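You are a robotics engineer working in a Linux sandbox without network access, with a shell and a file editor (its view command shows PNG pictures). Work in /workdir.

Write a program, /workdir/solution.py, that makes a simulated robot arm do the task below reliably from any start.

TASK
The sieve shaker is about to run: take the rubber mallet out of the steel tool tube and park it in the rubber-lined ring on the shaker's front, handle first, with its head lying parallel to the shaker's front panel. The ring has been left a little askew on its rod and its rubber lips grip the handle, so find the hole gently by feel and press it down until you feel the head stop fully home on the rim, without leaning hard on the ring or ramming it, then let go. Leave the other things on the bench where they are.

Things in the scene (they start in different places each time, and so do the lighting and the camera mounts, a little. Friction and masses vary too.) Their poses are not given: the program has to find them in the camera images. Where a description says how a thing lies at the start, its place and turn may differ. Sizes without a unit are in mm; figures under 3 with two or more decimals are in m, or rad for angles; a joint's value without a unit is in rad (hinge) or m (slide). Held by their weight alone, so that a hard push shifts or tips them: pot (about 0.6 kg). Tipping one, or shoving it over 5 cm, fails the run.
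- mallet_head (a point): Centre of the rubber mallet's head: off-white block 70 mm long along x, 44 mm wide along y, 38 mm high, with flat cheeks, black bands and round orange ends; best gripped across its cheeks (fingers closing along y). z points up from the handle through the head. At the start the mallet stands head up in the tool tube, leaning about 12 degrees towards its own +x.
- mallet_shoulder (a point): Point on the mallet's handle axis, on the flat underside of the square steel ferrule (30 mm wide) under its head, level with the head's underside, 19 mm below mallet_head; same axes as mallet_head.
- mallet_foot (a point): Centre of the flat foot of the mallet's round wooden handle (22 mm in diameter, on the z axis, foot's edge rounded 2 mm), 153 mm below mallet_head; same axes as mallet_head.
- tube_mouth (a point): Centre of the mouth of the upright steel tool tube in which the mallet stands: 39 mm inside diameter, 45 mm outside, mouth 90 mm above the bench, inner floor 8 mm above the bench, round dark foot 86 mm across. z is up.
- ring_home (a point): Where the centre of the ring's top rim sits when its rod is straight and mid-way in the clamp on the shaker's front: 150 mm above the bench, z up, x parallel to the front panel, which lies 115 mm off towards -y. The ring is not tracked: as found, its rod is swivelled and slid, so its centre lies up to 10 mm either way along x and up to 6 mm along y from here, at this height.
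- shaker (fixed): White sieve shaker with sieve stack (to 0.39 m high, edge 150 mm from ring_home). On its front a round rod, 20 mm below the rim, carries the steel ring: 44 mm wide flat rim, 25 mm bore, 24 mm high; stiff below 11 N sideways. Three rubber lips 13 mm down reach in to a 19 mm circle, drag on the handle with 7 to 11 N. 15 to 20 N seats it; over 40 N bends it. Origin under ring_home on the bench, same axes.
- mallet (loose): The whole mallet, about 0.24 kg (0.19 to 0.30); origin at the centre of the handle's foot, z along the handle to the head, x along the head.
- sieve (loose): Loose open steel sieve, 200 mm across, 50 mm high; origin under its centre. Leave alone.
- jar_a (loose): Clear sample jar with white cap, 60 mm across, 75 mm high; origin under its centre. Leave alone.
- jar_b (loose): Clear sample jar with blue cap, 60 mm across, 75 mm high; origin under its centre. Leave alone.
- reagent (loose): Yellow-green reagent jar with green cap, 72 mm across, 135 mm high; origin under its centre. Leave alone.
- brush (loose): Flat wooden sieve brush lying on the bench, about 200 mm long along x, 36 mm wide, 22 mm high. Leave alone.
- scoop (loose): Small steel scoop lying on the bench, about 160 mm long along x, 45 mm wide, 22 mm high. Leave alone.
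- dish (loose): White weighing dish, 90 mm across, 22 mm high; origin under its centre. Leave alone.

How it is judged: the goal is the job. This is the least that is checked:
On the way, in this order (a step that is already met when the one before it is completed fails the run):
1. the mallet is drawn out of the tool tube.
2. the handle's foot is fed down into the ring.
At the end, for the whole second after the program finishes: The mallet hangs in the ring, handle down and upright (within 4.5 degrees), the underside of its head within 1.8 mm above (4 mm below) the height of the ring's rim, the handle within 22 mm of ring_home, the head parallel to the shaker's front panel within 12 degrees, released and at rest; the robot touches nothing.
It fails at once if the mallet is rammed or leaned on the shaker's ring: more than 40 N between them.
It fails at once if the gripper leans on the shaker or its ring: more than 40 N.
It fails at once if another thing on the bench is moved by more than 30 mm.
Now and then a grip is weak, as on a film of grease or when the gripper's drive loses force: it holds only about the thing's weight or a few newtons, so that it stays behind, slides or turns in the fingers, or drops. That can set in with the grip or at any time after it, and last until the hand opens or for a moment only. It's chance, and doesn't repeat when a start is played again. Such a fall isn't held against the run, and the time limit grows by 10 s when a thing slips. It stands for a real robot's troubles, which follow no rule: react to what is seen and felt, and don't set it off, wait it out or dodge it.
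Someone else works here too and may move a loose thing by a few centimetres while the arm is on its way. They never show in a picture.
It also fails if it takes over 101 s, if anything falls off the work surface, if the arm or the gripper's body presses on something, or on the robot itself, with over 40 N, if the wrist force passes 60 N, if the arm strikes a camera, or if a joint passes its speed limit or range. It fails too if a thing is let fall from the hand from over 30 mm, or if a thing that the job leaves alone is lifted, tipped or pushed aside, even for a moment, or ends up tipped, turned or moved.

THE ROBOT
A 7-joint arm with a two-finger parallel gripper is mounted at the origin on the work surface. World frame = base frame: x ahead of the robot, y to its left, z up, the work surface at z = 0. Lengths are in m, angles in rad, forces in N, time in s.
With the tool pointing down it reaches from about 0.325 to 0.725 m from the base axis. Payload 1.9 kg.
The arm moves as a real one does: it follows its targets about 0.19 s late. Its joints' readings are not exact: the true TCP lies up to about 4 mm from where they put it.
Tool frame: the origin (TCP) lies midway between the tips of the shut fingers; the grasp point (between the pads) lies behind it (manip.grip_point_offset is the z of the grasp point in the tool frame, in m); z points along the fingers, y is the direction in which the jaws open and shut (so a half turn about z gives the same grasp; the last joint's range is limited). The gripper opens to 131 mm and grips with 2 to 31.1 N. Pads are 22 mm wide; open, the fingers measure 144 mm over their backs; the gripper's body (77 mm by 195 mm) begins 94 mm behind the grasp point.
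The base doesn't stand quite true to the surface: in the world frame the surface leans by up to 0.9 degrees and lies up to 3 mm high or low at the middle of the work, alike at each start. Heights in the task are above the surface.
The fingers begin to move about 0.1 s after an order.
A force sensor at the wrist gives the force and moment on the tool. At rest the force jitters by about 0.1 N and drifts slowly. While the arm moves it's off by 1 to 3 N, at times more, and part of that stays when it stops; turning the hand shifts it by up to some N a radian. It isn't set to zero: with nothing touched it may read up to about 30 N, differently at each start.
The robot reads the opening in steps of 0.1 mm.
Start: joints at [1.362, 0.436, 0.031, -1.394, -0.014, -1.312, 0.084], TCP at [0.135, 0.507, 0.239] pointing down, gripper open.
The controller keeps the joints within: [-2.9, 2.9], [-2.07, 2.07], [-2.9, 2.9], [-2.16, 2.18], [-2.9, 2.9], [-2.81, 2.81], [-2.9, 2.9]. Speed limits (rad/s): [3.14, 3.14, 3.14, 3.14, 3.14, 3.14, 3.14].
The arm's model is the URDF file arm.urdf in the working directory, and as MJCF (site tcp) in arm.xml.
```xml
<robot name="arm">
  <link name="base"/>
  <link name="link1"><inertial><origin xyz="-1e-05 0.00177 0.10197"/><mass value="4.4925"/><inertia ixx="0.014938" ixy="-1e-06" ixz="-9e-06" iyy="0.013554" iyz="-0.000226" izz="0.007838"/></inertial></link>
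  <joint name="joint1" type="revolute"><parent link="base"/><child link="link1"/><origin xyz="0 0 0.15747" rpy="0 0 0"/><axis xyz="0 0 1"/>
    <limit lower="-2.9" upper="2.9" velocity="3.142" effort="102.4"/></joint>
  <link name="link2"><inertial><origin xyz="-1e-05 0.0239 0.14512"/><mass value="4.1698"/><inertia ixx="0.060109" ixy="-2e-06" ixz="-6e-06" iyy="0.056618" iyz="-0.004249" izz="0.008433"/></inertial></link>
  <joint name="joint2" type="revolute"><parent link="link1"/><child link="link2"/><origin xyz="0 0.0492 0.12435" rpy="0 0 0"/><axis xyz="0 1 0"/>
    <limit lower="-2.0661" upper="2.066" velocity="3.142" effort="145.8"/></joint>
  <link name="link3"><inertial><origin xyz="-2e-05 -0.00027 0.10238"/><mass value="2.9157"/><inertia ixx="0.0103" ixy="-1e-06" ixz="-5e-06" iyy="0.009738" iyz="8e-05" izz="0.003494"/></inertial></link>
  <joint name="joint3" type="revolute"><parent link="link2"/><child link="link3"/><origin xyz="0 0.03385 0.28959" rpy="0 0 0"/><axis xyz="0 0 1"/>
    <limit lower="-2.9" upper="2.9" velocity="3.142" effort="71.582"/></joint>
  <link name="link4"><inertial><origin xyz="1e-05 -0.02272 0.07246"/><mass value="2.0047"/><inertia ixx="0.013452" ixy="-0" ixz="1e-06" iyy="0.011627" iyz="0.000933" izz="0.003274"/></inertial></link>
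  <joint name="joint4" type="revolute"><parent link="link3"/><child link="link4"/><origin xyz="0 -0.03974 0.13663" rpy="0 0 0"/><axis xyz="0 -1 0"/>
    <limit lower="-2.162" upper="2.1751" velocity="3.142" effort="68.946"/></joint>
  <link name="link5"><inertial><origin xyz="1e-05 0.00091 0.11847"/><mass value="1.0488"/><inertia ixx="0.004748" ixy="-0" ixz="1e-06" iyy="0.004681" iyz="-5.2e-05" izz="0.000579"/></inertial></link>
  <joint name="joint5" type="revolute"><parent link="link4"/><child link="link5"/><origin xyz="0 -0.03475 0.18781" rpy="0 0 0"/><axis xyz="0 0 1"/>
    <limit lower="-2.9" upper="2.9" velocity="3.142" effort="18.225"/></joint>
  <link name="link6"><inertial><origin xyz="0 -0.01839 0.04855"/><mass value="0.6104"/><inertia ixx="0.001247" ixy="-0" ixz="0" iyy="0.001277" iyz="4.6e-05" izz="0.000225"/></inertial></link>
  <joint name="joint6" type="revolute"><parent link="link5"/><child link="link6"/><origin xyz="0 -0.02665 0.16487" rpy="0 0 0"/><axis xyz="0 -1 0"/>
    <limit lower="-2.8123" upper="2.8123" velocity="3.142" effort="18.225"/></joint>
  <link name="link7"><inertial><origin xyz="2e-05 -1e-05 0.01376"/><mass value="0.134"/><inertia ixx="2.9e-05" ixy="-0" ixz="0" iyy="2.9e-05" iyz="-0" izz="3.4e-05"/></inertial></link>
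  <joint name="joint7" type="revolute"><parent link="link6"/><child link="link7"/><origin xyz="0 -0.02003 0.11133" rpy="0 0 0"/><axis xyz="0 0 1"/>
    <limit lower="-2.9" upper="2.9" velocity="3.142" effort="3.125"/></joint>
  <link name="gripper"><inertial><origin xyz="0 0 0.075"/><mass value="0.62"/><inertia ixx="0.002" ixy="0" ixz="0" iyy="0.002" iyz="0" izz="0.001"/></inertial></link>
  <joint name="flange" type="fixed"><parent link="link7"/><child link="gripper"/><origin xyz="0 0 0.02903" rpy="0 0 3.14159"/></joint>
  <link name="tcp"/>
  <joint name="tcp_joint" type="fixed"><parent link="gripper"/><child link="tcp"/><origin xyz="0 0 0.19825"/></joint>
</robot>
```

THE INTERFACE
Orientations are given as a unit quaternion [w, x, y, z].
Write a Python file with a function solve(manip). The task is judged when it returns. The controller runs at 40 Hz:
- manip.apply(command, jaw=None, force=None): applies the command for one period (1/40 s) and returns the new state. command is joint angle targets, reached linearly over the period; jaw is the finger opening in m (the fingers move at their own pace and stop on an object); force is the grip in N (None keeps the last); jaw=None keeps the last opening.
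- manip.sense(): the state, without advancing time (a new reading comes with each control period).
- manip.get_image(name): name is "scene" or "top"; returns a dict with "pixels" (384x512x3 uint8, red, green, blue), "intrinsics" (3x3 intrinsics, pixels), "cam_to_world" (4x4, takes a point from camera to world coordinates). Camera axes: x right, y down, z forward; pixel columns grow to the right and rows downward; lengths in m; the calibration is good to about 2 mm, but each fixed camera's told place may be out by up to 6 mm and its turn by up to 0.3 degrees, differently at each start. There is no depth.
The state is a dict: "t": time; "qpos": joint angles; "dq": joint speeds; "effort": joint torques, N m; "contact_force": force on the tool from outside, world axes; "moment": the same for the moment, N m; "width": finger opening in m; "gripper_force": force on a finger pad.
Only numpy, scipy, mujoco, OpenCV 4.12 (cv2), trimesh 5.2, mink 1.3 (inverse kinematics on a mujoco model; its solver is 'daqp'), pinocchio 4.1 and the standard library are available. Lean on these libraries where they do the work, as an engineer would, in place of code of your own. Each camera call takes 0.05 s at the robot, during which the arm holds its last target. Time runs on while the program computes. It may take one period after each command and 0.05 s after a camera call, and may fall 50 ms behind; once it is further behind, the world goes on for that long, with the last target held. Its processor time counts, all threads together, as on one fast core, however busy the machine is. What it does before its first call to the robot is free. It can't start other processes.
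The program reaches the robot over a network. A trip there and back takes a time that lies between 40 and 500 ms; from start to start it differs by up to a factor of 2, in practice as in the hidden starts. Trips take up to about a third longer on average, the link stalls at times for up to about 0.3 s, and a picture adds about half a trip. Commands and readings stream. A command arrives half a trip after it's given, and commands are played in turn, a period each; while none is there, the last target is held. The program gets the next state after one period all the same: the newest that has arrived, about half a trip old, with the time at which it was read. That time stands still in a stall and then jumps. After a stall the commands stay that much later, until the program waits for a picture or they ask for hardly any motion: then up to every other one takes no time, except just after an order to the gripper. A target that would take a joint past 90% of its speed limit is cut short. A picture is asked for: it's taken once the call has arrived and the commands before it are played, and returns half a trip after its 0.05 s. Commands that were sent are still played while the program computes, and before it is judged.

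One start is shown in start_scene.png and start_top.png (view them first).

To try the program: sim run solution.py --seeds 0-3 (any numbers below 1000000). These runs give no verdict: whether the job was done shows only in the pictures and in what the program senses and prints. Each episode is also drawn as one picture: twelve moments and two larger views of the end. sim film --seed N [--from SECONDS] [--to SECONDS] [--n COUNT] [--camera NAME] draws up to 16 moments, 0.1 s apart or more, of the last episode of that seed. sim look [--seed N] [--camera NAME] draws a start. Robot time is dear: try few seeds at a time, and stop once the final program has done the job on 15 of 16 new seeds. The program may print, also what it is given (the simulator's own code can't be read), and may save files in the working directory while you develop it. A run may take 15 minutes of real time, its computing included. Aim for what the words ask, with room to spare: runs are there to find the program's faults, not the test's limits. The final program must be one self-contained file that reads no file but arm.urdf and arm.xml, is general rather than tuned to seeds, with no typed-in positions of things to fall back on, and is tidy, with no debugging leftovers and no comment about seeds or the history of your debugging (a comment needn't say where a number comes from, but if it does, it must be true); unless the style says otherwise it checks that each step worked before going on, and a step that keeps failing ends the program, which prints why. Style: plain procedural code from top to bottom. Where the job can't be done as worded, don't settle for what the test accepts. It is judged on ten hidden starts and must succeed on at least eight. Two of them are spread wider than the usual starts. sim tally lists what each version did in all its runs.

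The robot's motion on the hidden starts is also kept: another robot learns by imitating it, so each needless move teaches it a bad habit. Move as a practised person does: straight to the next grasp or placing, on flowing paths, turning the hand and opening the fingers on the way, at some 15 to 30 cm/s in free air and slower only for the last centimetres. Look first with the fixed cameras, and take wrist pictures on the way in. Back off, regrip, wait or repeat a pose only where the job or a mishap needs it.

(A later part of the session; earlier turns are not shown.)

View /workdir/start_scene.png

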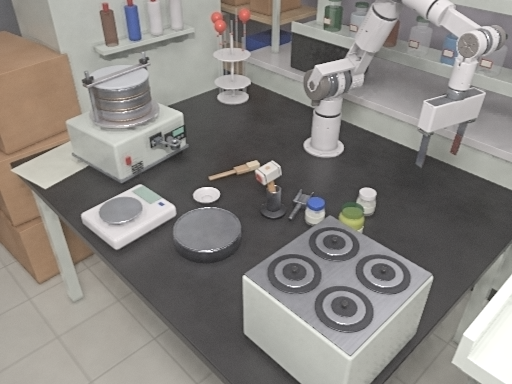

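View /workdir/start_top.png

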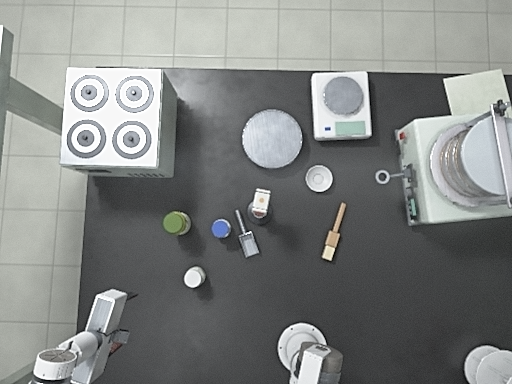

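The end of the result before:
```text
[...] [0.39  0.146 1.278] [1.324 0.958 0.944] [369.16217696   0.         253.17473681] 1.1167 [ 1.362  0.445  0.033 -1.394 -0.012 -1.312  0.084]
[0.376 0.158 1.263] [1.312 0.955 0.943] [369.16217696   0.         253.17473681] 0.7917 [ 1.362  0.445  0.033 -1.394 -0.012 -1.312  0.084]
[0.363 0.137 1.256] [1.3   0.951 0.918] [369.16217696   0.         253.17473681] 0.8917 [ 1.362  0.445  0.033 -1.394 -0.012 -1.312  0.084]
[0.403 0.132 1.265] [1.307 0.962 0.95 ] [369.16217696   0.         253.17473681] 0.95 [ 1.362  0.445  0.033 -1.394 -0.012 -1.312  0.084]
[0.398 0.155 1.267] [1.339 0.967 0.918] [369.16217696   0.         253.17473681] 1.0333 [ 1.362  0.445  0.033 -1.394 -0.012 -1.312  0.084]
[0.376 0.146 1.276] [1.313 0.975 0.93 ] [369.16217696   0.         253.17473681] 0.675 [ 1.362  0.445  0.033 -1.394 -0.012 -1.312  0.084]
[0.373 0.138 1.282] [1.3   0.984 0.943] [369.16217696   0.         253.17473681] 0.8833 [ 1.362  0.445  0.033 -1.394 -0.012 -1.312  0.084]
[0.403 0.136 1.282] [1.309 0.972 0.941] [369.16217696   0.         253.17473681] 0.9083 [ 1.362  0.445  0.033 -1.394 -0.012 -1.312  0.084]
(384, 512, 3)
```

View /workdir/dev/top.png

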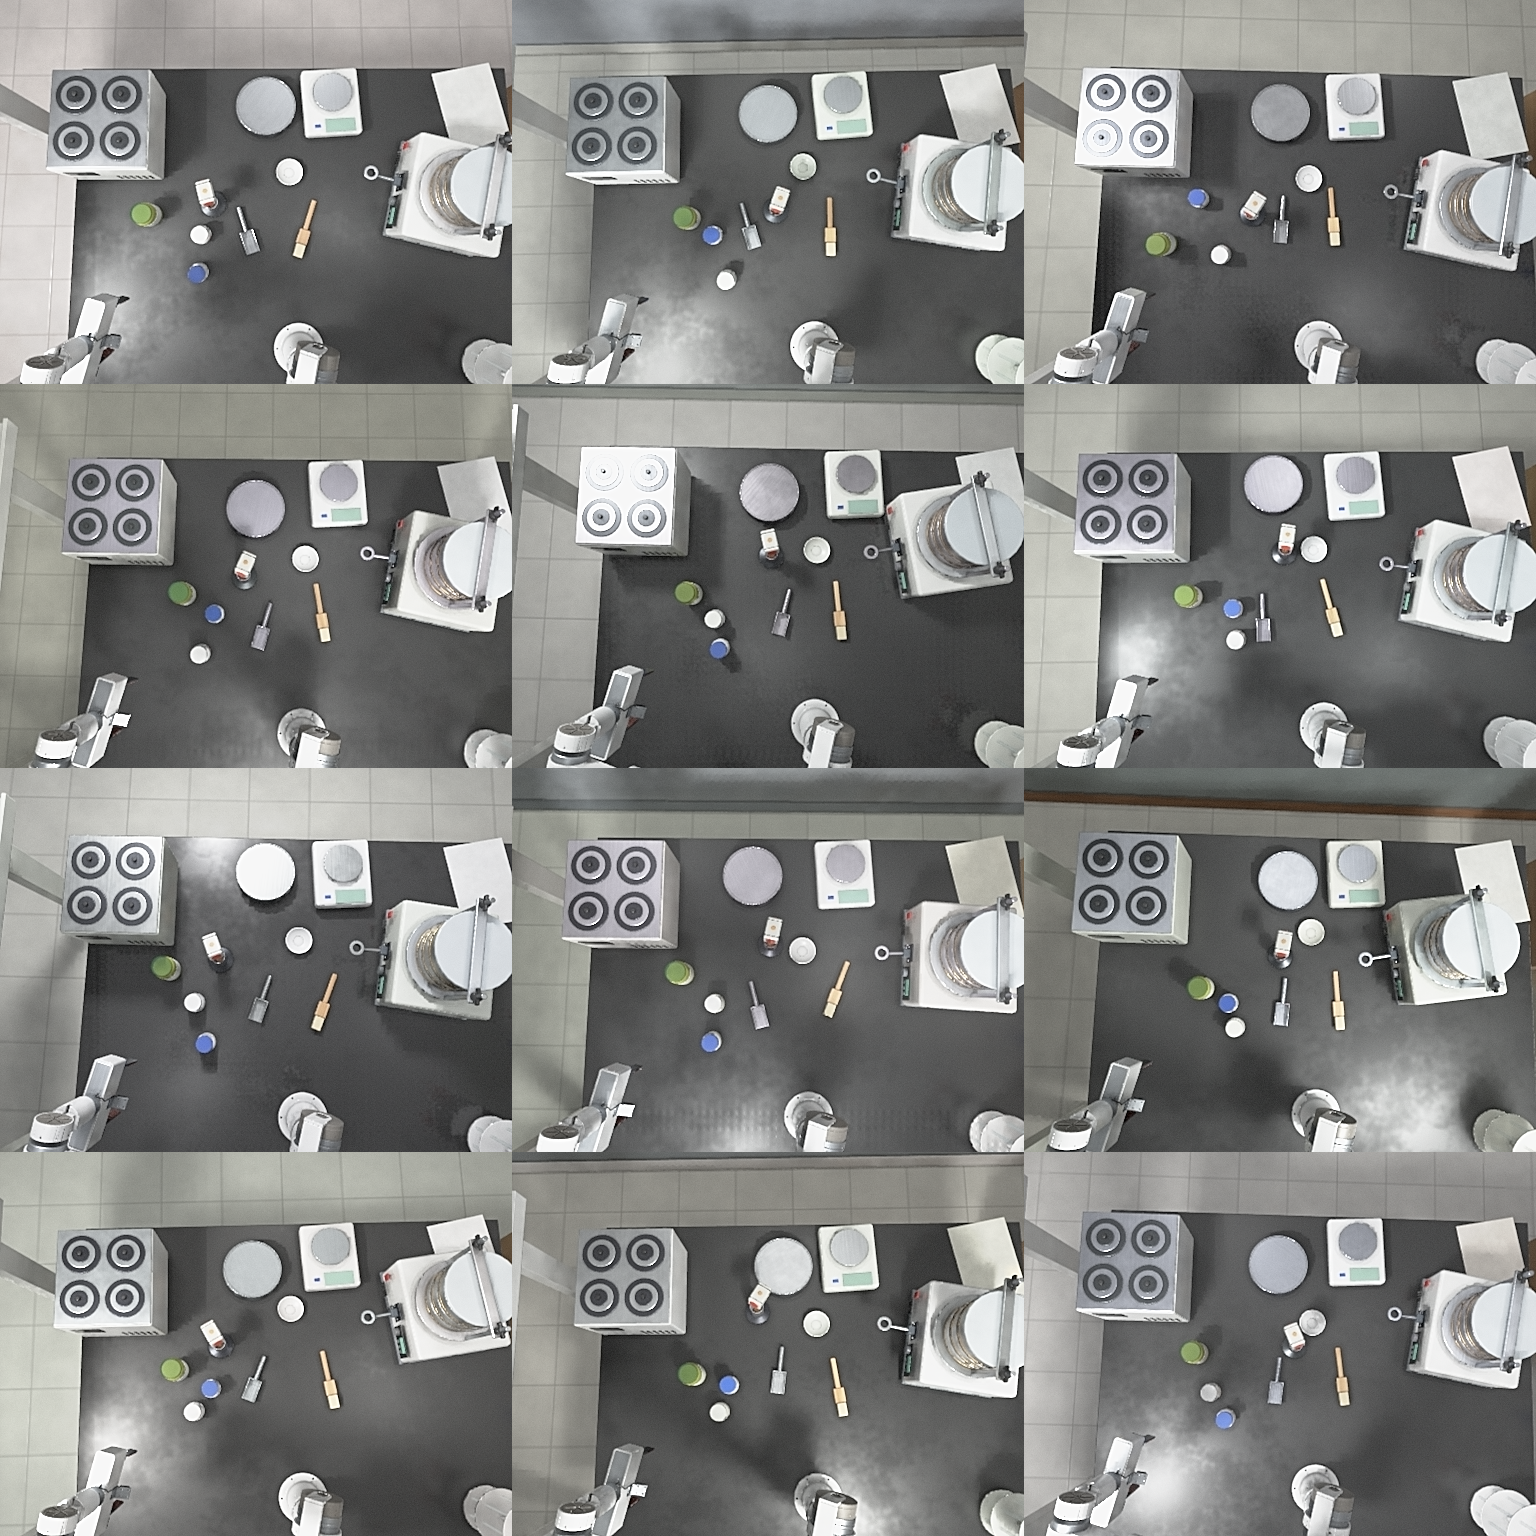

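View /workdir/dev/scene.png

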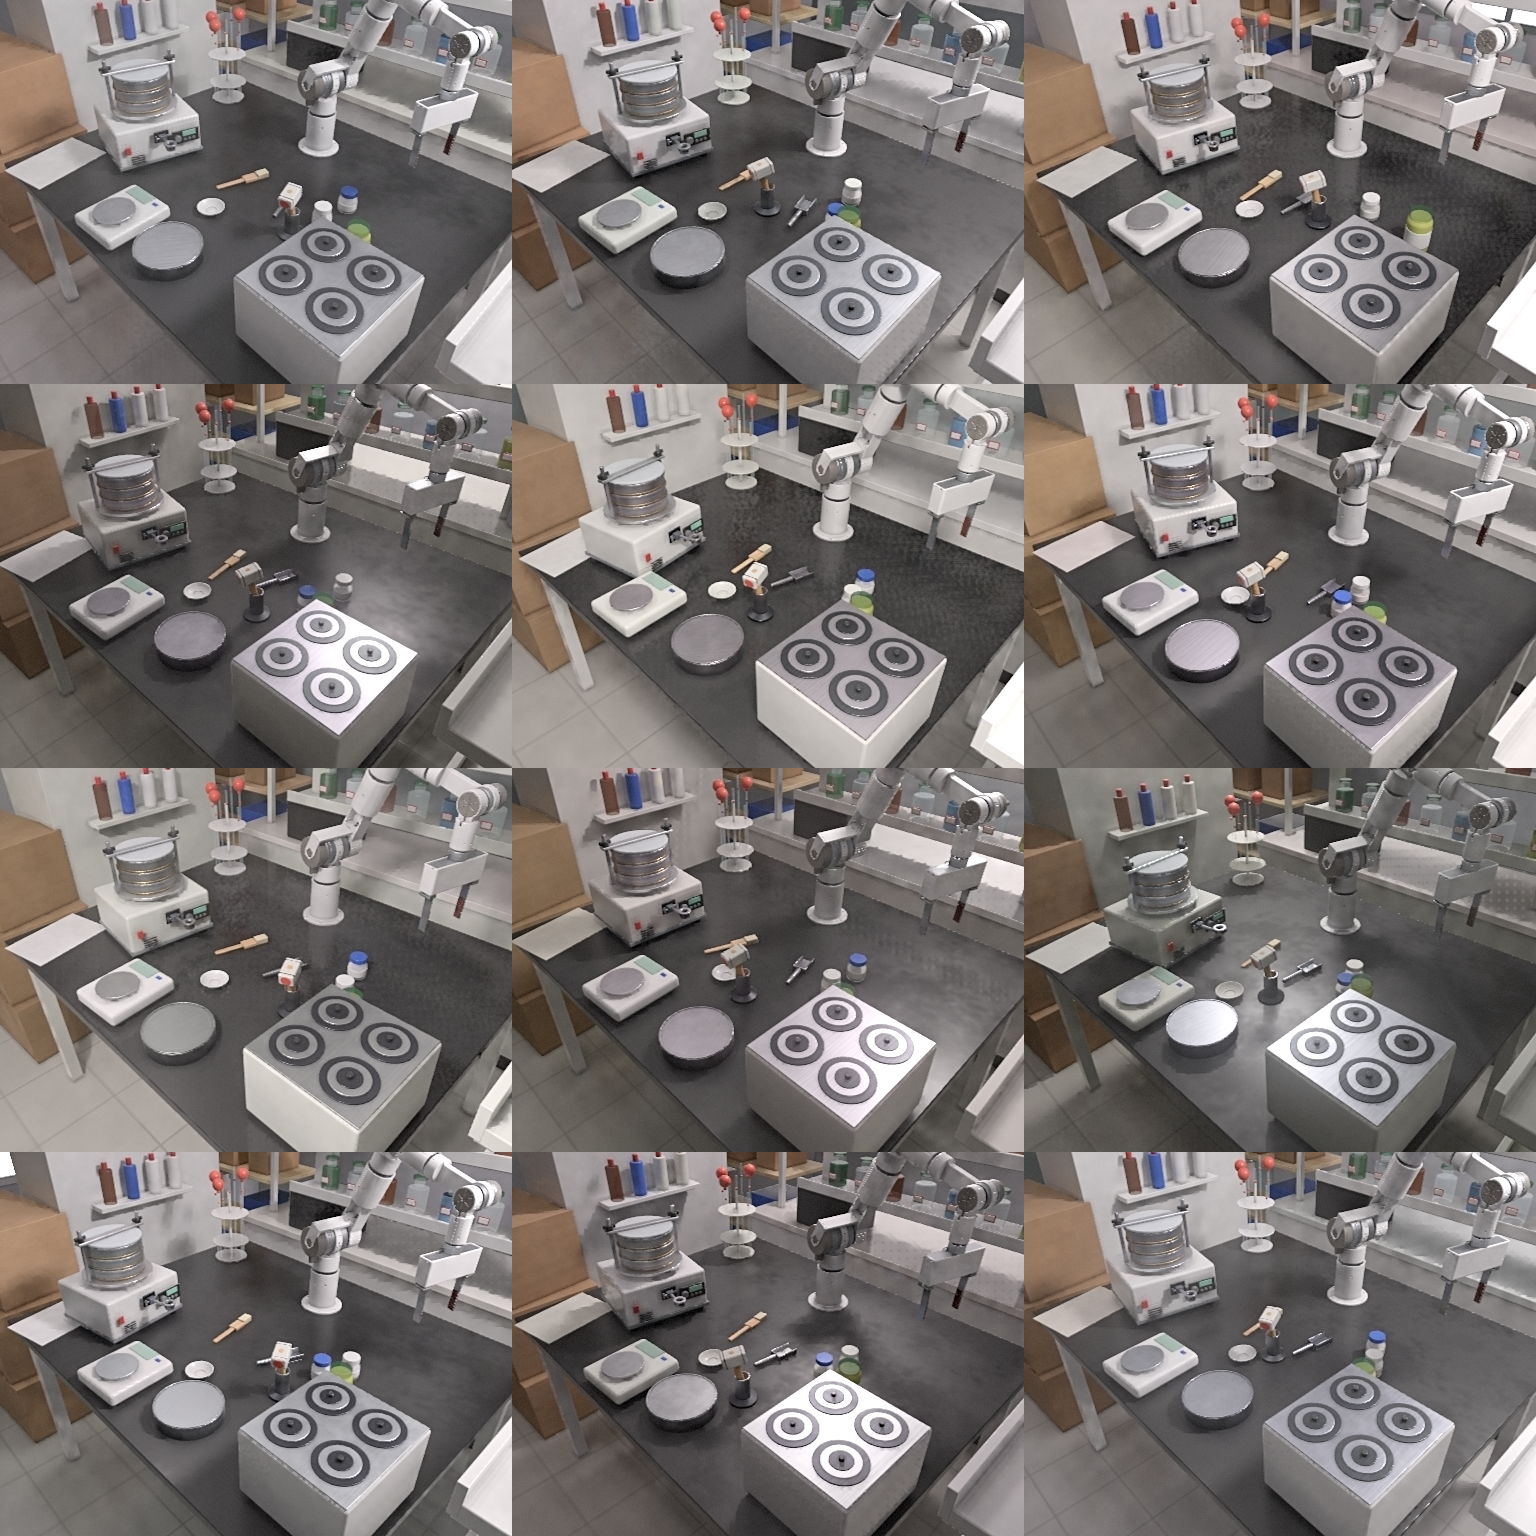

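```bash
cd /workdir; cat > dev/zoom.py <<'E'
import pickle,cv2,numpy as np
D=[pickle.load(open(f'/workdir/dev/d/g{i}.pkl','rb')) for i in range(12)]
mt=[(206,195),(779,198),(1254,206),(245,565),(769,544),(1287,538),(212,948),(772,933),(1284,945),(212,1335),(759,1298),(1292,1337)]
ms=[(290,200),(763,175),(1313,188),(250,580),(757,582),(1253,580),(290,976),(736,963),(1267,958),(283,1360),(735,1362),(1270,1323)]
rt=[(371,173),(873,176),(1391,191),(367,553),(870,552),(1386,564),(357,947),(881,953),(1366,959),(368,1317),(884,1324),(1394,1314)]
def sheet(n,P,r,s,name,dx=0,dy=0):
    t=[]
    for d,(x,y) in zip(D,P):
        x=x%512+dx;y=y%384+dy
        t.append(cv2.resize(d[n]['pixels'][y-r:y+r,x-r:x+r,::-1],None,fx=s,fy=s,interpolation=cv2.INTER_CUBIC))
    cv2.imwrite(f'/workdir/dev/{name}.png',np.vstack([np.hstack(t[r*4:r*4+4]) for r in range(3)]))
sheet('top',mt,24,8,'mt',0,3);sheet('scene',ms,32,6,'ms',0,12);sheet('top',rt,64,3,'rt',30,10)
print(np.std(D[0]['top']['pixels'].astype(float)-D[0]['top2']['pixels']))
E
python dev/zoom.py
```

View /workdir/dev/mt.png

View /workdir/dev/ms.png

View /workdir/dev/rt.png

```text
3.001872102455063
```

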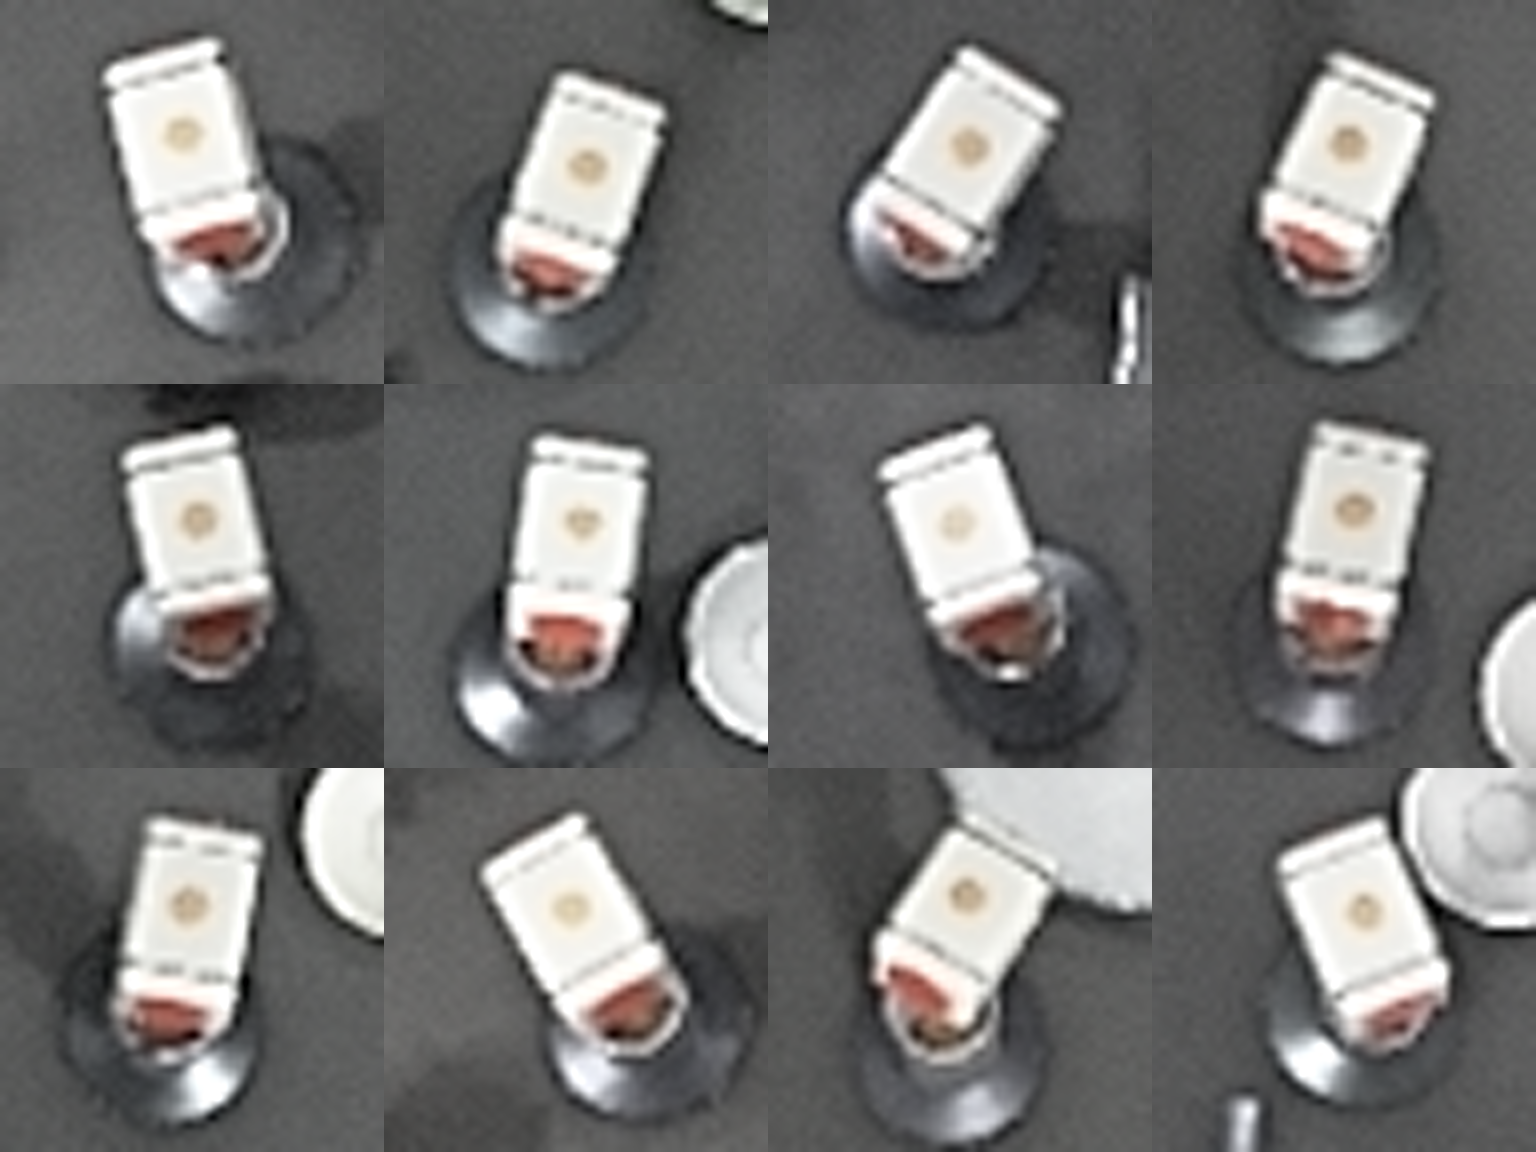

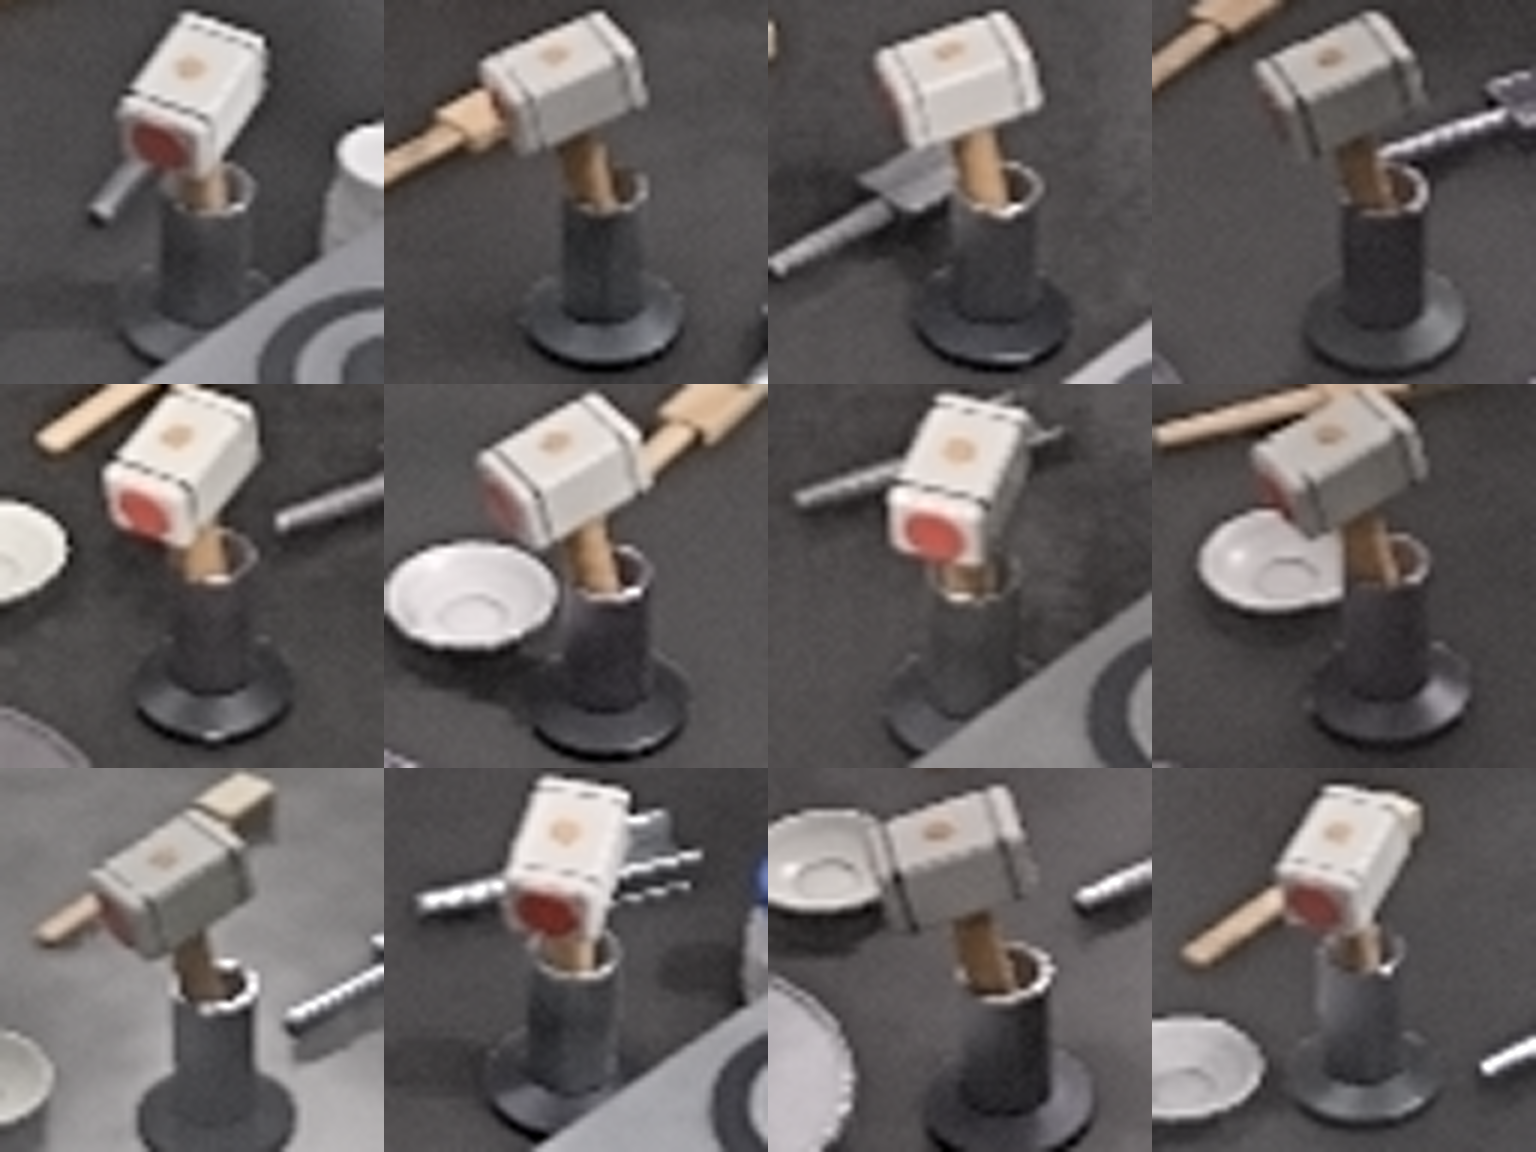

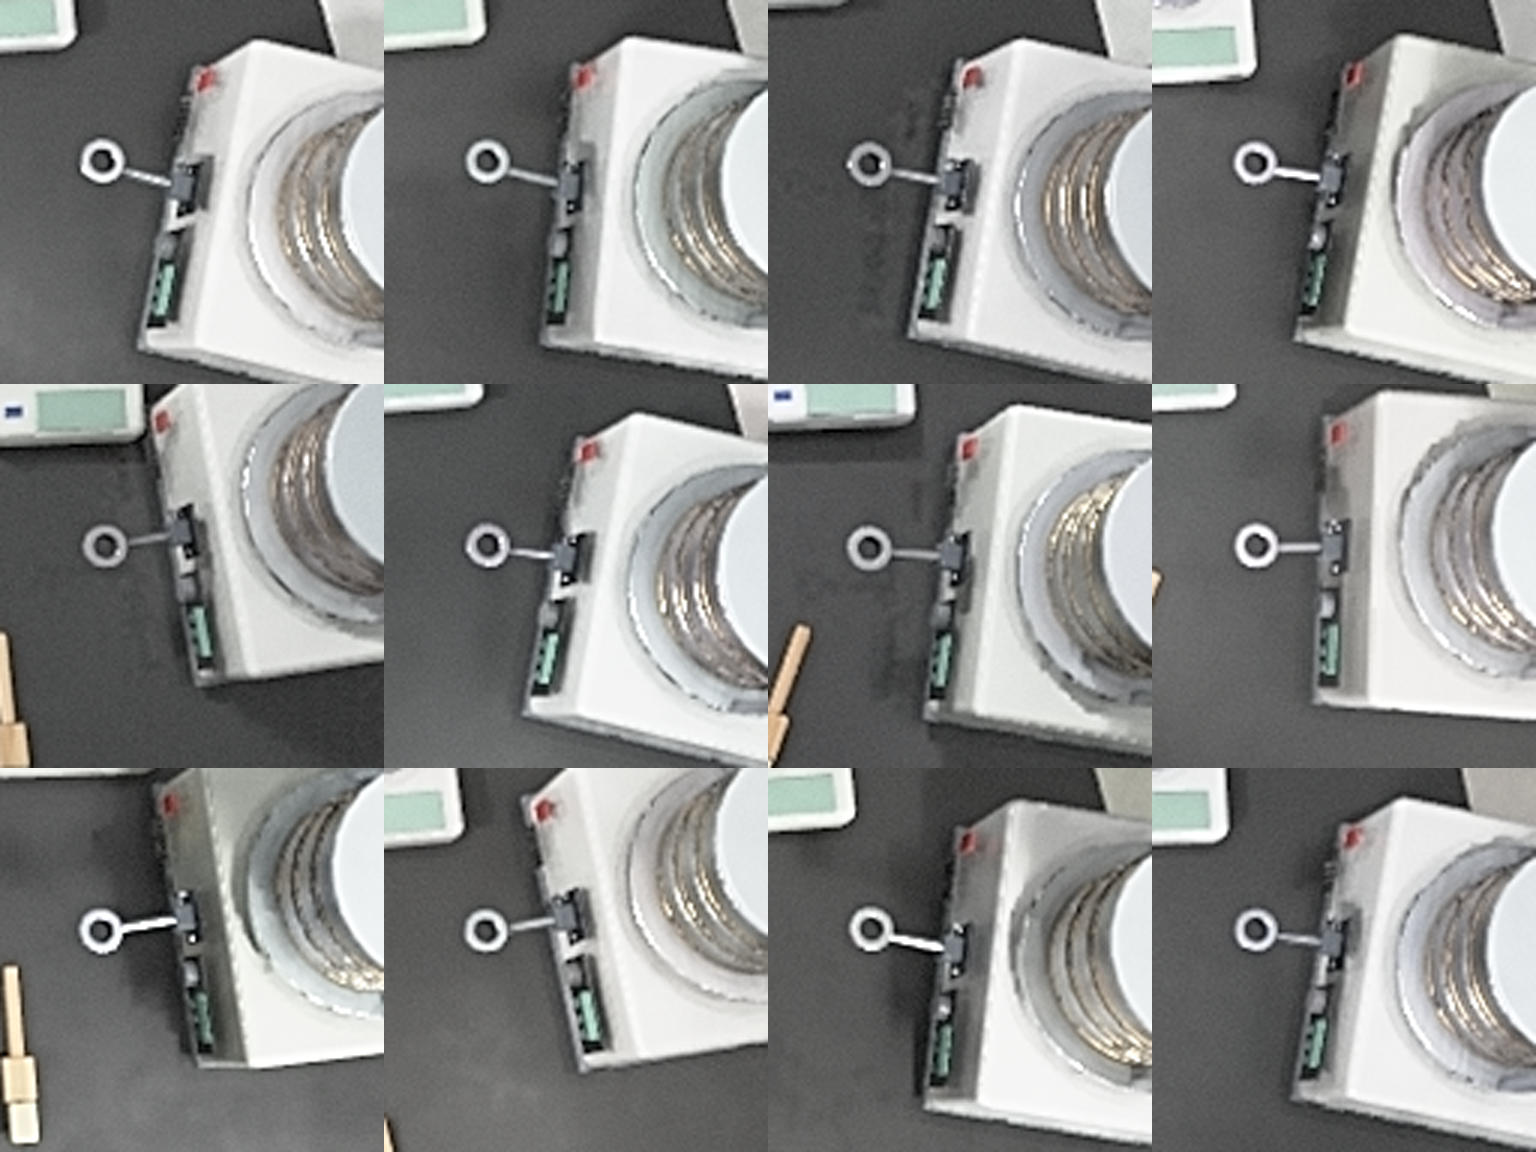

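```bash
cd /workdir; cat > dev/a1.py <<'E'
import pickle,cv2,numpy as np
np.set_printoptions(suppress=True,precision=1,linewidth=150)
D=[pickle.load(open(f'/workdir/dev/d/g{i}.pkl','rb')) for i in range(12)]
def ray(im,uv):
    T=im['cam_to_world'];d=T[:3,:3]@np.linalg.solve(im['intrinsics'],[uv[0],uv[1],1]);return T[:3,3],d/np.linalg.norm(d)
def onz(im,uv,z):
    o,d=ray(im,uv);return o+d*(z-o[2])/d[2]
def proj(im,P):
    T=im['cam_to_world'];c=(P-T[:3,3])@T[:3,:3];u=c@im['intrinsics'].T;return u[...,:2]/u[...,2:]
mt=[(206,195),(779,198),(1254,206),(245,565),(769,544),(1287,538),(212,948),(772,933),(1284,945),(212,1335),(759,1298),(1292,1337)]
ms=[(290,200),(763,175),(1313,188),(250,580),(757,582),(1253,580),(290,976),(736,963),(1267,958),(283,1360),(735,1362),(1270,1323)]
dt=[(183,133),(588,166),(970,147),(1349,143),(198,519),(583,521),(958,523),(1355,509),(189,905),(572,908),(967,894),(1364,912)]
ds=[(189,66),(556,52),(950,49),(1329,55),(177,437),(556,440),(960,451),(1330,434),(163,858),(565,831),(936,829),(1337,830)]
def cen(im,u):
    p=im['pixels'].astype(float);c=p[...,0]-p[...,2]
    for _ in range(3):
        x,y=int(round(u[0])),int(round(u[1]));w=c[y-4:y+5,x-4:x+5];Y,X=np.mgrid[y-4:y+5,x-4:x+5]
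        w=np.clip(w-0.4*w[3:6,3:6].max(),0,None)*(np.hypot(X-u[0],Y-u[1])<3.5);u=np.array([(w*X).sum(),(w*Y).sum()])/w.sum()
    return u
if __name__=='__main__':
  t=[]
  for i,d in enumerate(D):
    a=cen(d['top'],(mt[i][0]%512-24+dt[i][0]%384/8-.5,mt[i][1]%384+3-24+dt[i][1]%384/8-.5))
    b=cen(d['scene'],(ms[i][0]%512-32+ds[i][0]%384/6-.5,ms[i][1]%384+12-32+ds[i][1]%384/6-.5))
    A=onz(d['top'],a,.178);B=onz(d['scene'],b,.178)
    (o1,d1),(o2,d2)=ray(d['top'],a),ray(d['scene'],b)
    s=np.linalg.lstsq(np.c_[d1,-d2],o2-o1,rcond=None)[0]
    print(i,A*1e3,(B-A)*1e3,(o1+s[0]*d1)*1e3,(o2+s[1]*d2-o1-s[0]*d1)*1e3)
    for n in('top','scene'):
        g=np.mgrid[-100:100,-100:100][::-1].transpose(1,2,0)*1e-3
        P=np.concatenate([g,np.full((200,200,1),.01)],2);uv=proj(d[n],P).astype('f4')
        w=cv2.remap(d[n]['pixels'],uv[...,0],uv[...,1],cv2.INTER_CUBIC)[...,::-1].copy();cv2.circle(w,(100,100),72,(0,0,255));t.append(w)
  cv2.imwrite('/workdir/dev/o.png',np.vstack([np.hstack(t[r*6:r*6+6]) for r in range(4)]))
E
python dev/a1.py
```

View /workdir/dev/o.png

```text
0 [499.7 287.2 178. ] [-19.5  -7.2   0. ] [498.4 285.5 190.3] [-4.9  5.6  0.3]
1 [471.2 115.4 178. ] [12.1 -0.9  0. ] [471.7 115.3 172.1] [ 5.8 -6.5  0.7]
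2 [461.7 214.5 178. ] [-2.4  9.9  0. ] [461.9 214.6 175.3] [-5.9  6.9 -0.1]
3 [536.1 186.7 178. ] [-2.5 -4.9  0. ] [535.6 186.5 181. ] [ 1.3 -1.4  0.1]
4 [586.  159.4 178. ] [0.7 3.5 0. ] [586.3 159.4 176.3] [-1.4  1.5 -0.2]
5 [608.1 117.4 178. ] [ 1.  -6.1  0. ] [607.8 117.4 179.4] [ 3.4 -3.6  0.9]
6 [531.6 292.1 178. ] [-6.9  1.1  0. ] [531.2 291.6 180.8] [-3.4  4.   0. ]
7 [594.3 120.5 178. ] [ 5.5 -2.3  0. ] [594.7 120.4 175.9] [ 3.8 -3.8  0.7]
8 [548.7 122.1 178. ] [2.5 1.9 0. ] [549.  122.  176.1] [ 0.2 -0.2  0. ]
9 [541.8 278.2 178. ] [-9.6  1.8  0. ] [541.2 277.8 181.9] [-5.1  5.8 -0.1]
10 [645.9 181.2 178. ] [ 4.3 -4.4  0. ] [646.  181.3 177.3] [ 4.2 -4.2  0.9]
11 [504.5  90.8 178. ] [2.3 7.6 0. ] [504.9  90.6 174. ] [-2.7  2.8 -0.4]
```

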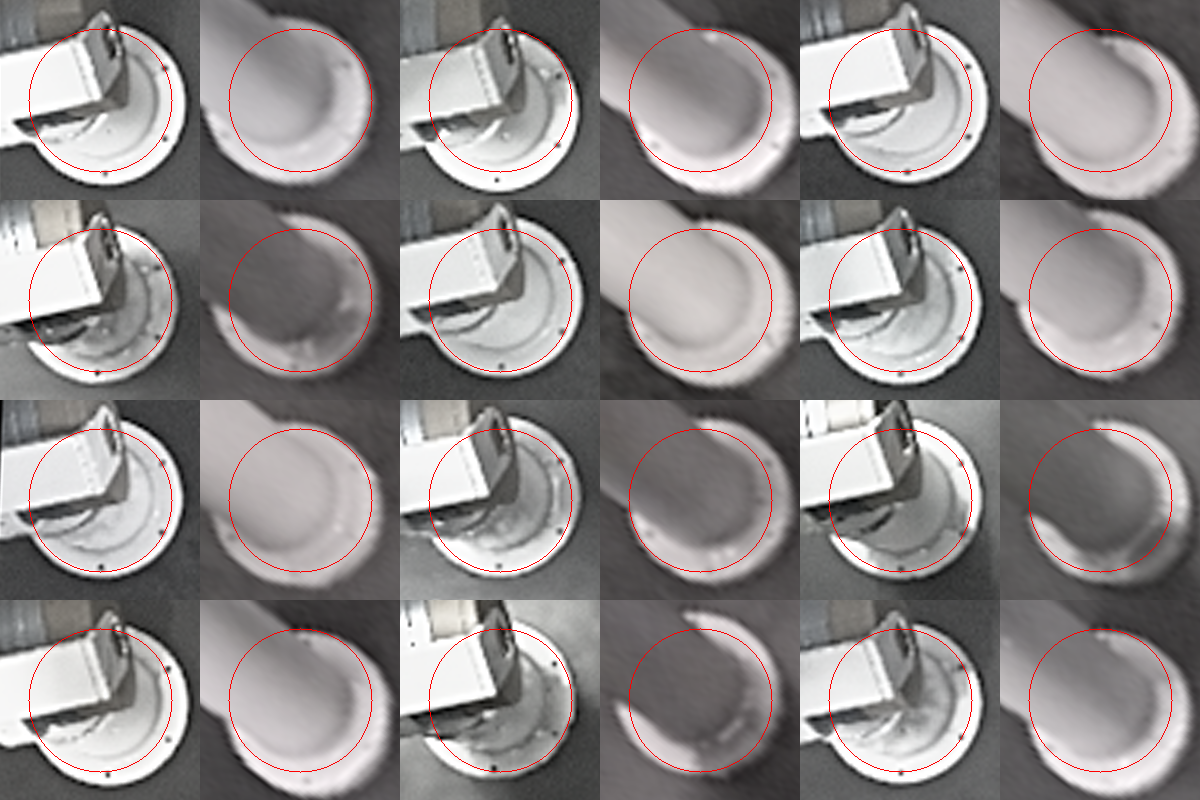

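```bash
cd /workdir; cat > dev/vis.py <<'E'
import cv2, numpy as np
from scipy.optimize import least_squares, minimize
from scipy.spatial.transform import Rotation, Slerp
UP=np.array([0,0,1.])
LEAN=np.radians(12)
def rot(axis,angle): return Rotation.from_euler(axis,angle).as_matrix()
def heading(a): 
    a=np.asarray(a,float); return np.stack([np.cos(a),np.sin(a),np.zeros_like(a)],-1)
def project(im,P):
    T=im['cam_to_world'];u=(P-T[:3,3])@T[:3,:3]@im['intrinsics'].T;return u[...,:2]/u[...,2:]
def unproject(im,uv,z):
    T=im['cam_to_world'];d=np.concatenate([uv,np.ones_like(uv[...,:1])],-1)@np.linalg.inv(im['intrinsics']).T@T[:3,:3].T
    return T[:3,3]+d*(z-T[2,3])/d[...,2:]
from scipy.ndimage import map_coordinates
def sample(im,ch,P):
    uv=project(im,P).astype(np.float32)
    m=uv.reshape(-1,uv.shape[-2],2)
    return cv2.remap(im[ch],m,None,cv2.INTER_CUBIC,borderMode=cv2.BORDER_REPLICATE).reshape(uv.shape[:-1])
def prep(im):
    im=dict(im);r,g,b=cv2.split(im['pixels'].astype(np.float32))
    im['grey']=(r+g+b)/3; im['tan']=r-b; im['red']=r-g
    return im
def circle(r,n): return np.asarray(r)[...,None,None]*heading(np.arange(n)*2*np.pi/n)
def peaks(s,n):
    m=(s==cv2.dilate(s,np.ones((7,7))))&(s>0);v,u=np.nonzero(m);o=np.argsort(-s[v,u])[:n];return np.c_[u,v][o].astype(float)

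def base_offset(im):
    r=np.arange(.062,.100,.001);a=np.radians(np.arange(-40,130,4));e=heading(a)
    c=np.array([0,0,.005])
    for _ in range(2):
        g=sample(im,'grey',c+r[None,:,None]*e[:,None]);d=g[:,:-2]-g[:,2:];k=d[:,1:-1].argmax(1)+1;i=np.arange(len(a))
        sub=.5*(d[i,k-1]-d[i,k+1])/(d[i,k-1]-2*d[i,k]+d[i,k+1]-1e-6)
        P=c+(r[k+1]+sub*.001)[:,None]*e
        f=least_squares(lambda p:np.hypot(P[:,0]-p[0],P[:,1]-p[1])-p[2],[0,0,.08],loss='cauchy',f_scale=.001)
        c[:2]=f.x[:2]
    return f.x,np.median(abs(f.fun))

def ring_candidates(im):
    k=np.hypot(*np.mgrid[-11:12,-11:12])*(im['cam_to_world'][2,3]-.15)/im['intrinsics'][0,0]
    L=np.log(im['grey']+20)
    def mean(a,b):
        m=((k>=a)&(k<b)).astype(np.float32);return cv2.filter2D(L,-1,m/m.sum())
    rim=mean(.014,.021);s=np.minimum(rim-mean(0,.009),rim-mean(.025,.032))
    C=unproject(im,peaks(s,20),.15)
    g=np.log(sample(im,'grey',C[:,None,None]+circle([.007,.0175,.028],24))+20)
    sc=np.percentile(np.minimum(g[:,1]-g[:,0],g[:,1]-g[:,2]),25,axis=1)
    o=np.argsort(-sc);return C[o],sc[o]
def refine_ring(im,c):
    def cost(p):
        g=np.log(sample(im,'grey',c+np.r_[p*1e-3,0]+circle([.0105,.0145,.020,.024],48))+20)
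        return -np.tanh(2*(g[1]-g[0])).mean()-np.tanh(2*(g[2]-g[3])).mean()
    f=minimize(cost,[0,0],method='Nelder-Mead',options=dict(initial_simplex=[[0,0],[2,0],[0,2]],xatol=.1))
    return c+np.r_[f.x*1e-3,0]
def panel(im,c):
    a=np.radians(np.arange(0,360,2));r=np.arange(.035,.075,.004)
    def line(off): return sample(im,'grey',c-.016*UP+r[None,:,None]*heading(a)[:,None]+off*heading(a+np.pi/2)[:,None])
    ridge=np.median(line(0)-np.maximum(line(.012),line(-.012)),axis=1);rod=a[ridge.argmax()]
    ys=np.radians(np.arange(-14,14.1,.5))+rod;sc=[]
    for y in ys:
        g=sample(im,'grey',c+np.arange(.05,.16,.002)[:,None,None]*heading(y)+np.arange(-.13,.13,.004)[None,:,None]*heading(y+np.pi/2))
        sc.append((np.diff(np.log(g+20).mean(1))**2).sum())
    return rod,ys[np.argmax(sc)],ridge.max(),max(sc)/np.median(sc)

DOT_Z=.178
def dot_candidates(im,z=DOT_Z):
    s=cv2.GaussianBlur(im['tan'],(0,0),1.2)-cv2.GaussianBlur(im['tan'],(0,0),3.5)
    C=unproject(im,peaks(s,80),z)
    P=C[:,None,None]+circle([.002,.015],16)
    t=sample(im,'tan',P);g=sample(im,'grey',P)
    sc=(t[:,0].mean(1)-np.percentile(t[:,1],85,axis=1))*np.clip(g[:,1].min(1)/g[:,0].mean(1),0,1)**4
    o=np.argsort(-sc);return C[o],sc[o]
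def refine_dot(im,c):
    G=np.stack(np.meshgrid(*[np.arange(-.012,.0121,.001)]*2,[0]),-1)[:,:,0];G=G[np.linalg.norm(G,axis=-1)<.012]
    for _ in range(3):
        t=sample(im,'tan',c+G);w=np.clip(t-(t.max()+np.percentile(t,10))/2,0,None);c=c+w@G/w.sum()
    return c
def head_yaw(im,c):
    a=np.radians(np.arange(0,360,2.));R=(Rotation.from_euler('z',a[:,None])*Rotation.from_euler('y',LEAN)).as_matrix()
    def at(ch,pts): return sample(im,ch,c+np.einsum('aij,nj->ani',R,np.array(pts,float)))
    end=at('red',[(-.036,y,z) for y in(-.008,0,.008) for z in(-.012,-.019,-.026)]).mean(1)
    a0=a[end.argmax()]
    ys=a0+np.radians(np.arange(-25,25.1,.5));sc=[]
    for y in ys:
        Rm=rot('z',y)@rot('y',LEAN)
        g=sample(im,'grey',c+np.arange(-.032,.0321,.001)[:,None,None]*Rm[:,1]+np.arange(-.026,.027,.002)[None,:,None]*Rm[:,0])
        h=sample(im,'grey',c+np.arange(-.042,.0421,.001)[:,None,None]*Rm[:,0]+np.arange(-.018,.019,.002)[None,:,None]*Rm[:,1])
        sc.append((np.diff(g.mean(1))**2).sum()+(np.diff(h.mean(1))**2).sum())
    return a0,ys[np.argmax(sc)],end.max()
if __name__=='__main__':
    import pickle,time
    np.set_printoptions(suppress=True,precision=1,linewidth=170)
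    for i in range(12):
        d=pickle.load(open(f'/workdir/dev/d/g{i}.pkl','rb'));t0=time.time()
        for n in('top','top2'):
            top=prep(d[n]);sc=prep(d['scene'])
            b=base_offset(top);bs=base_offset(sc)
            C,s=ring_candidates(top);c=refine_ring(top,C[0]);p=panel(top,c)
            M,ms=dot_candidates(top);m=refine_dot(top,M[0]);y=head_yaw(top,m)
            S,ss=dot_candidates(sc);m2=refine_dot(sc,S[0])
            print(i,b[0]*1e3,bs[0]*1e3,'ring',c[:2]*1e3,s[:2]*10,np.degrees(p[:2]),np.array(p[2:]),'dot',m[:2]*1e3,ms[:2],np.degrees(y[:2]),round(y[2]),(m2-m)[:2]*1e3,ss[:2])
    print(time.time()-t0)
E
python dev/vis.py
```

```text
0 [ 2.8  3.1 80.8] [-17.5  -3.7  81.3] ring [ 553.4 -209. ] [9.5 0.1] [254.  240.5] [152.5   nan] dot [499.7 287.2] [38.3  7.9] [14. 15.] 53 [-19.5  -7.2] [21.8 13.7]
0 [ 2.8  3.1 80.8] [-17.5  -3.7  81.3] ring [ 553.5 -209.1] [9.5 0.1] [254.  240.5] [152.3   nan] dot [499.7 287.2] [38.3  6.3] [16. 15.] 53 [-19.5  -7.2] [21.8 13.7]
1 [-4.3  9.6 80.7] [ 9.   7.4 79.7] ring [ 536.3 -172. ] [ 9.  -0.1] [254. 259.] [119.6   1.7] dot [471.2 115.4] [39.5 19.2] [338.  339.5] 53 [ 239.6 -285.3] [15.5 15.3]
1 [-4.3  9.4 80.8] [ 9.   7.4 79.7] ring [ 536.3 -172.2] [ 8.7 -0.1] [254. 259.] [118.9   1.7] dot [471.2 115.3] [40.  20.8] [338.  339.5] 54 [ 239.7 -285.2] [15.5 15.3]
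2 [ 6.1  1.3 80. ] [11.3 16.5 78.8] ring [ 506.7 -202.6] [ 8.6 -0.2] [260.  258.5] [135.    2.5] dot [ 594.9 -299. ] [47.9 40.5] [90.  94.5] 1 [-136.  523.] [18.3  8.4]
2 [ 5.9  1.3 80.2] [11.3 16.5 78.8] ring [ 506.7 -202.6] [ 8.6 -0.2] [260.  258.5] [133.3   2.4] dot [ 594.9 -299.1] [48.4 40. ] [98. 94.] 1 [-136.  523.] [18.3  8.4]
3 [-4.6  1.9 79.9] [-12.7  -9.8  81.3] ring [ 570.7 -186.1] [ 9.3 -0.2] [260.  257.5] [207.    2.6] dot [536.  186.7] [40.4  4.4] [338. 338.] 56 [-2.6 -5. ] [15.1  7.2]
3 [-4.7  1.9 80. ] [-12.7  -9.8  81.3] ring [ 570.7 -186.1] [ 9.3 -0.1] [260.  257.5] [204.2   2.7] dot [536.  186.7] [40.   4.1] [338. 338.] 56 [-2.6 -5.1] [15.1  7.2]
4 [ 0.2 -4.  79.9] [ 7.7  2.4 79.2] ring [ 559.5 -152.2] [7.7 0.1] [282. 279.] [70.9  2.2] dot [586.  159.4] [37.2 33.9] [14.  13.5] 38 [0.6 3.4] [22.1 21.9]
4 [ 0.2 -3.9 79.8] [ 7.7  2.4 79.2] ring [ 559.4 -152.1] [7.7 0. ] [282. 279.] [69.1  2.3] dot [586.  159.5] [37.5 34. ] [14. 13.] 37 [0.7 3.3] [22.1 21.9]
5 [-0.9  3.2 80. ] [-3.8 -6.3 78.3] ring [ 519.  -183.9] [ 8.2 -0. ] [262. 263.] [137.2   nan] dot [608.1 117.4] [36.9  6. ] [350.  350.5] 73 [ 0.8 -6.2] [20.  12.4]
5 [-1.   3.2 80.1] [-3.8 -6.3 78.3] ring [ 519.  -183.9] [ 8.1 -0. ] [262.  258.5] [133.8   1.9] dot [608.2 117.3] [36.5  4.8] [350. 351.] 73 [ 0.7 -6.2] [20.  12.4]
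6 [ 0.7 -3.2 79.9] [-5.4  1.6 80. ] ring [ 537.4 -142.3] [8.4 0.1] [268.  263.5] [91.6  1.8] dot [531.6 292.1] [27.6 19.5] [20. 23.] 41 [-6.9  1. ] [28.6 13.2]
6 [ 0.5 -3.4 80.1] [-5.4  1.6 80. ] ring [ 537.4 -142.3] [8.4 0.1] [268.  263.5] [92.3  1.8] dot [531.7 292. ] [28.1 17.1] [20. 23.] 41 [-7.   1.1] [28.6 13.2]
7 [-2.7 -4.7 80.3] [ 2.1 -5.5 81.4] ring [ 526.6 -209.7] [ 8.6 -0.2] [270.  265.5] [128.4   2.3] dot [594.3 120.4] [38.6 25.9] [350. 348.] 51 [ 6. -1.] [11.8 11.8]
7 [-2.8 -4.7 80.3] [ 2.1 -5.5 81.4] ring [ 526.6 -209.7] [ 8.6 -0.2] [270.  265.5] [131.    2.3] dot [594.3 120.4] [38.2 27.9] [348.  348.5] 51 [ 6. -1.] [11.8 11.8]
8 [-0.8 -2.3 80.3] [ 3.6 -0.4 79.2] ring [ 503.8 -130.4] [ 9.5 -0.1] [280.  267.5] [230.1   nan] dot [548.7 122.2] [38.3  9.2] [352.  350.5] 56 [2.4 1.6] [10.9  8.7]
8 [-0.9 -2.2 80.3] [ 3.6 -0.4 79.2] ring [ 503.8 -130.4] [ 9.3 -0.1] [280.  267.5] [229.1   nan] dot [548.8 122.1] [38.8 17.5] [352.  350.5] 56 [2.3 1.7] [10.9  8.7]
9 [ 6.   4.1 80.5] [ 6.1 11.9 79.3] ring [ 577.3 -203.2] [ 9.5 -0.2] [280.  267.5] [137.2   nan] dot [ 694.7 -260.6] [49.5 37.4] [108.   99.5] 3 [-162.5  540.6] [25.9 21.3]
9 [ 6.   4.1 80.5] [ 6.1 11.9 79.3] ring [ 577.3 -203.2] [ 9.3 -0.2] [280.  267.5] [136.4   nan] dot [ 694.8 -260.6] [50.6 37.2] [110. 100.] 3 [-162.6  540.6] [25.9 21.3]
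10 [-7.4 -2.4 80. ] [ -6.9 -10.   79.6] ring [ 552.2 -201.4] [10. -0.] [256. 260.] [223.2   2.6] dot [645.8 181.3] [35.2  3.7] [330. 329.] 63 [ 4.2 -4.3] [18.5  4.5]
10 [-7.5 -2.4 80. ] [ -6.9 -10.   79.6] ring [ 552.4 -201.4] [10.  -0.1] [256. 260.] [223.8   2.6] dot [645.8 181.2] [36.   6.1] [330. 329.] 63 [ 4.3 -4.3] [18.5  4.5]
11 [-0.9  2.1 80.4] [ 3.9 10.2 79.4] ring [ 577.2 -218.1] [ 9.3 -0.1] [262. 259.] [109.8   1.8] dot [504.5  90.8] [36.8 33.9] [22.  24.5] 38 [2.3 7.5] [16.1 15.6]
11 [-0.9  2.  80.5] [ 3.9 10.2 79.4] ring [ 577.2 -218. ] [ 9.3 -0.1] [264. 259.] [111.6   1.7] dot [504.6  90.8] [36.6 34.8] [20.  24.5] 38 [2.2 7.5] [16.1 15.6]
0.22535967826843262
/workdir/dev/vis.py:61: RuntimeWarning: invalid value encountered in log
  sc.append((np.diff(np.log(g+20).mean(1))**2).sum())
/workdir/dev/vis.py:50: RuntimeWarning: invalid value encountered in log
  g=np.log(sample(im,'grey',c+np.r_[p*1e-3,0]+circle([.0105,.0145,.020,.024],48))+20)
```

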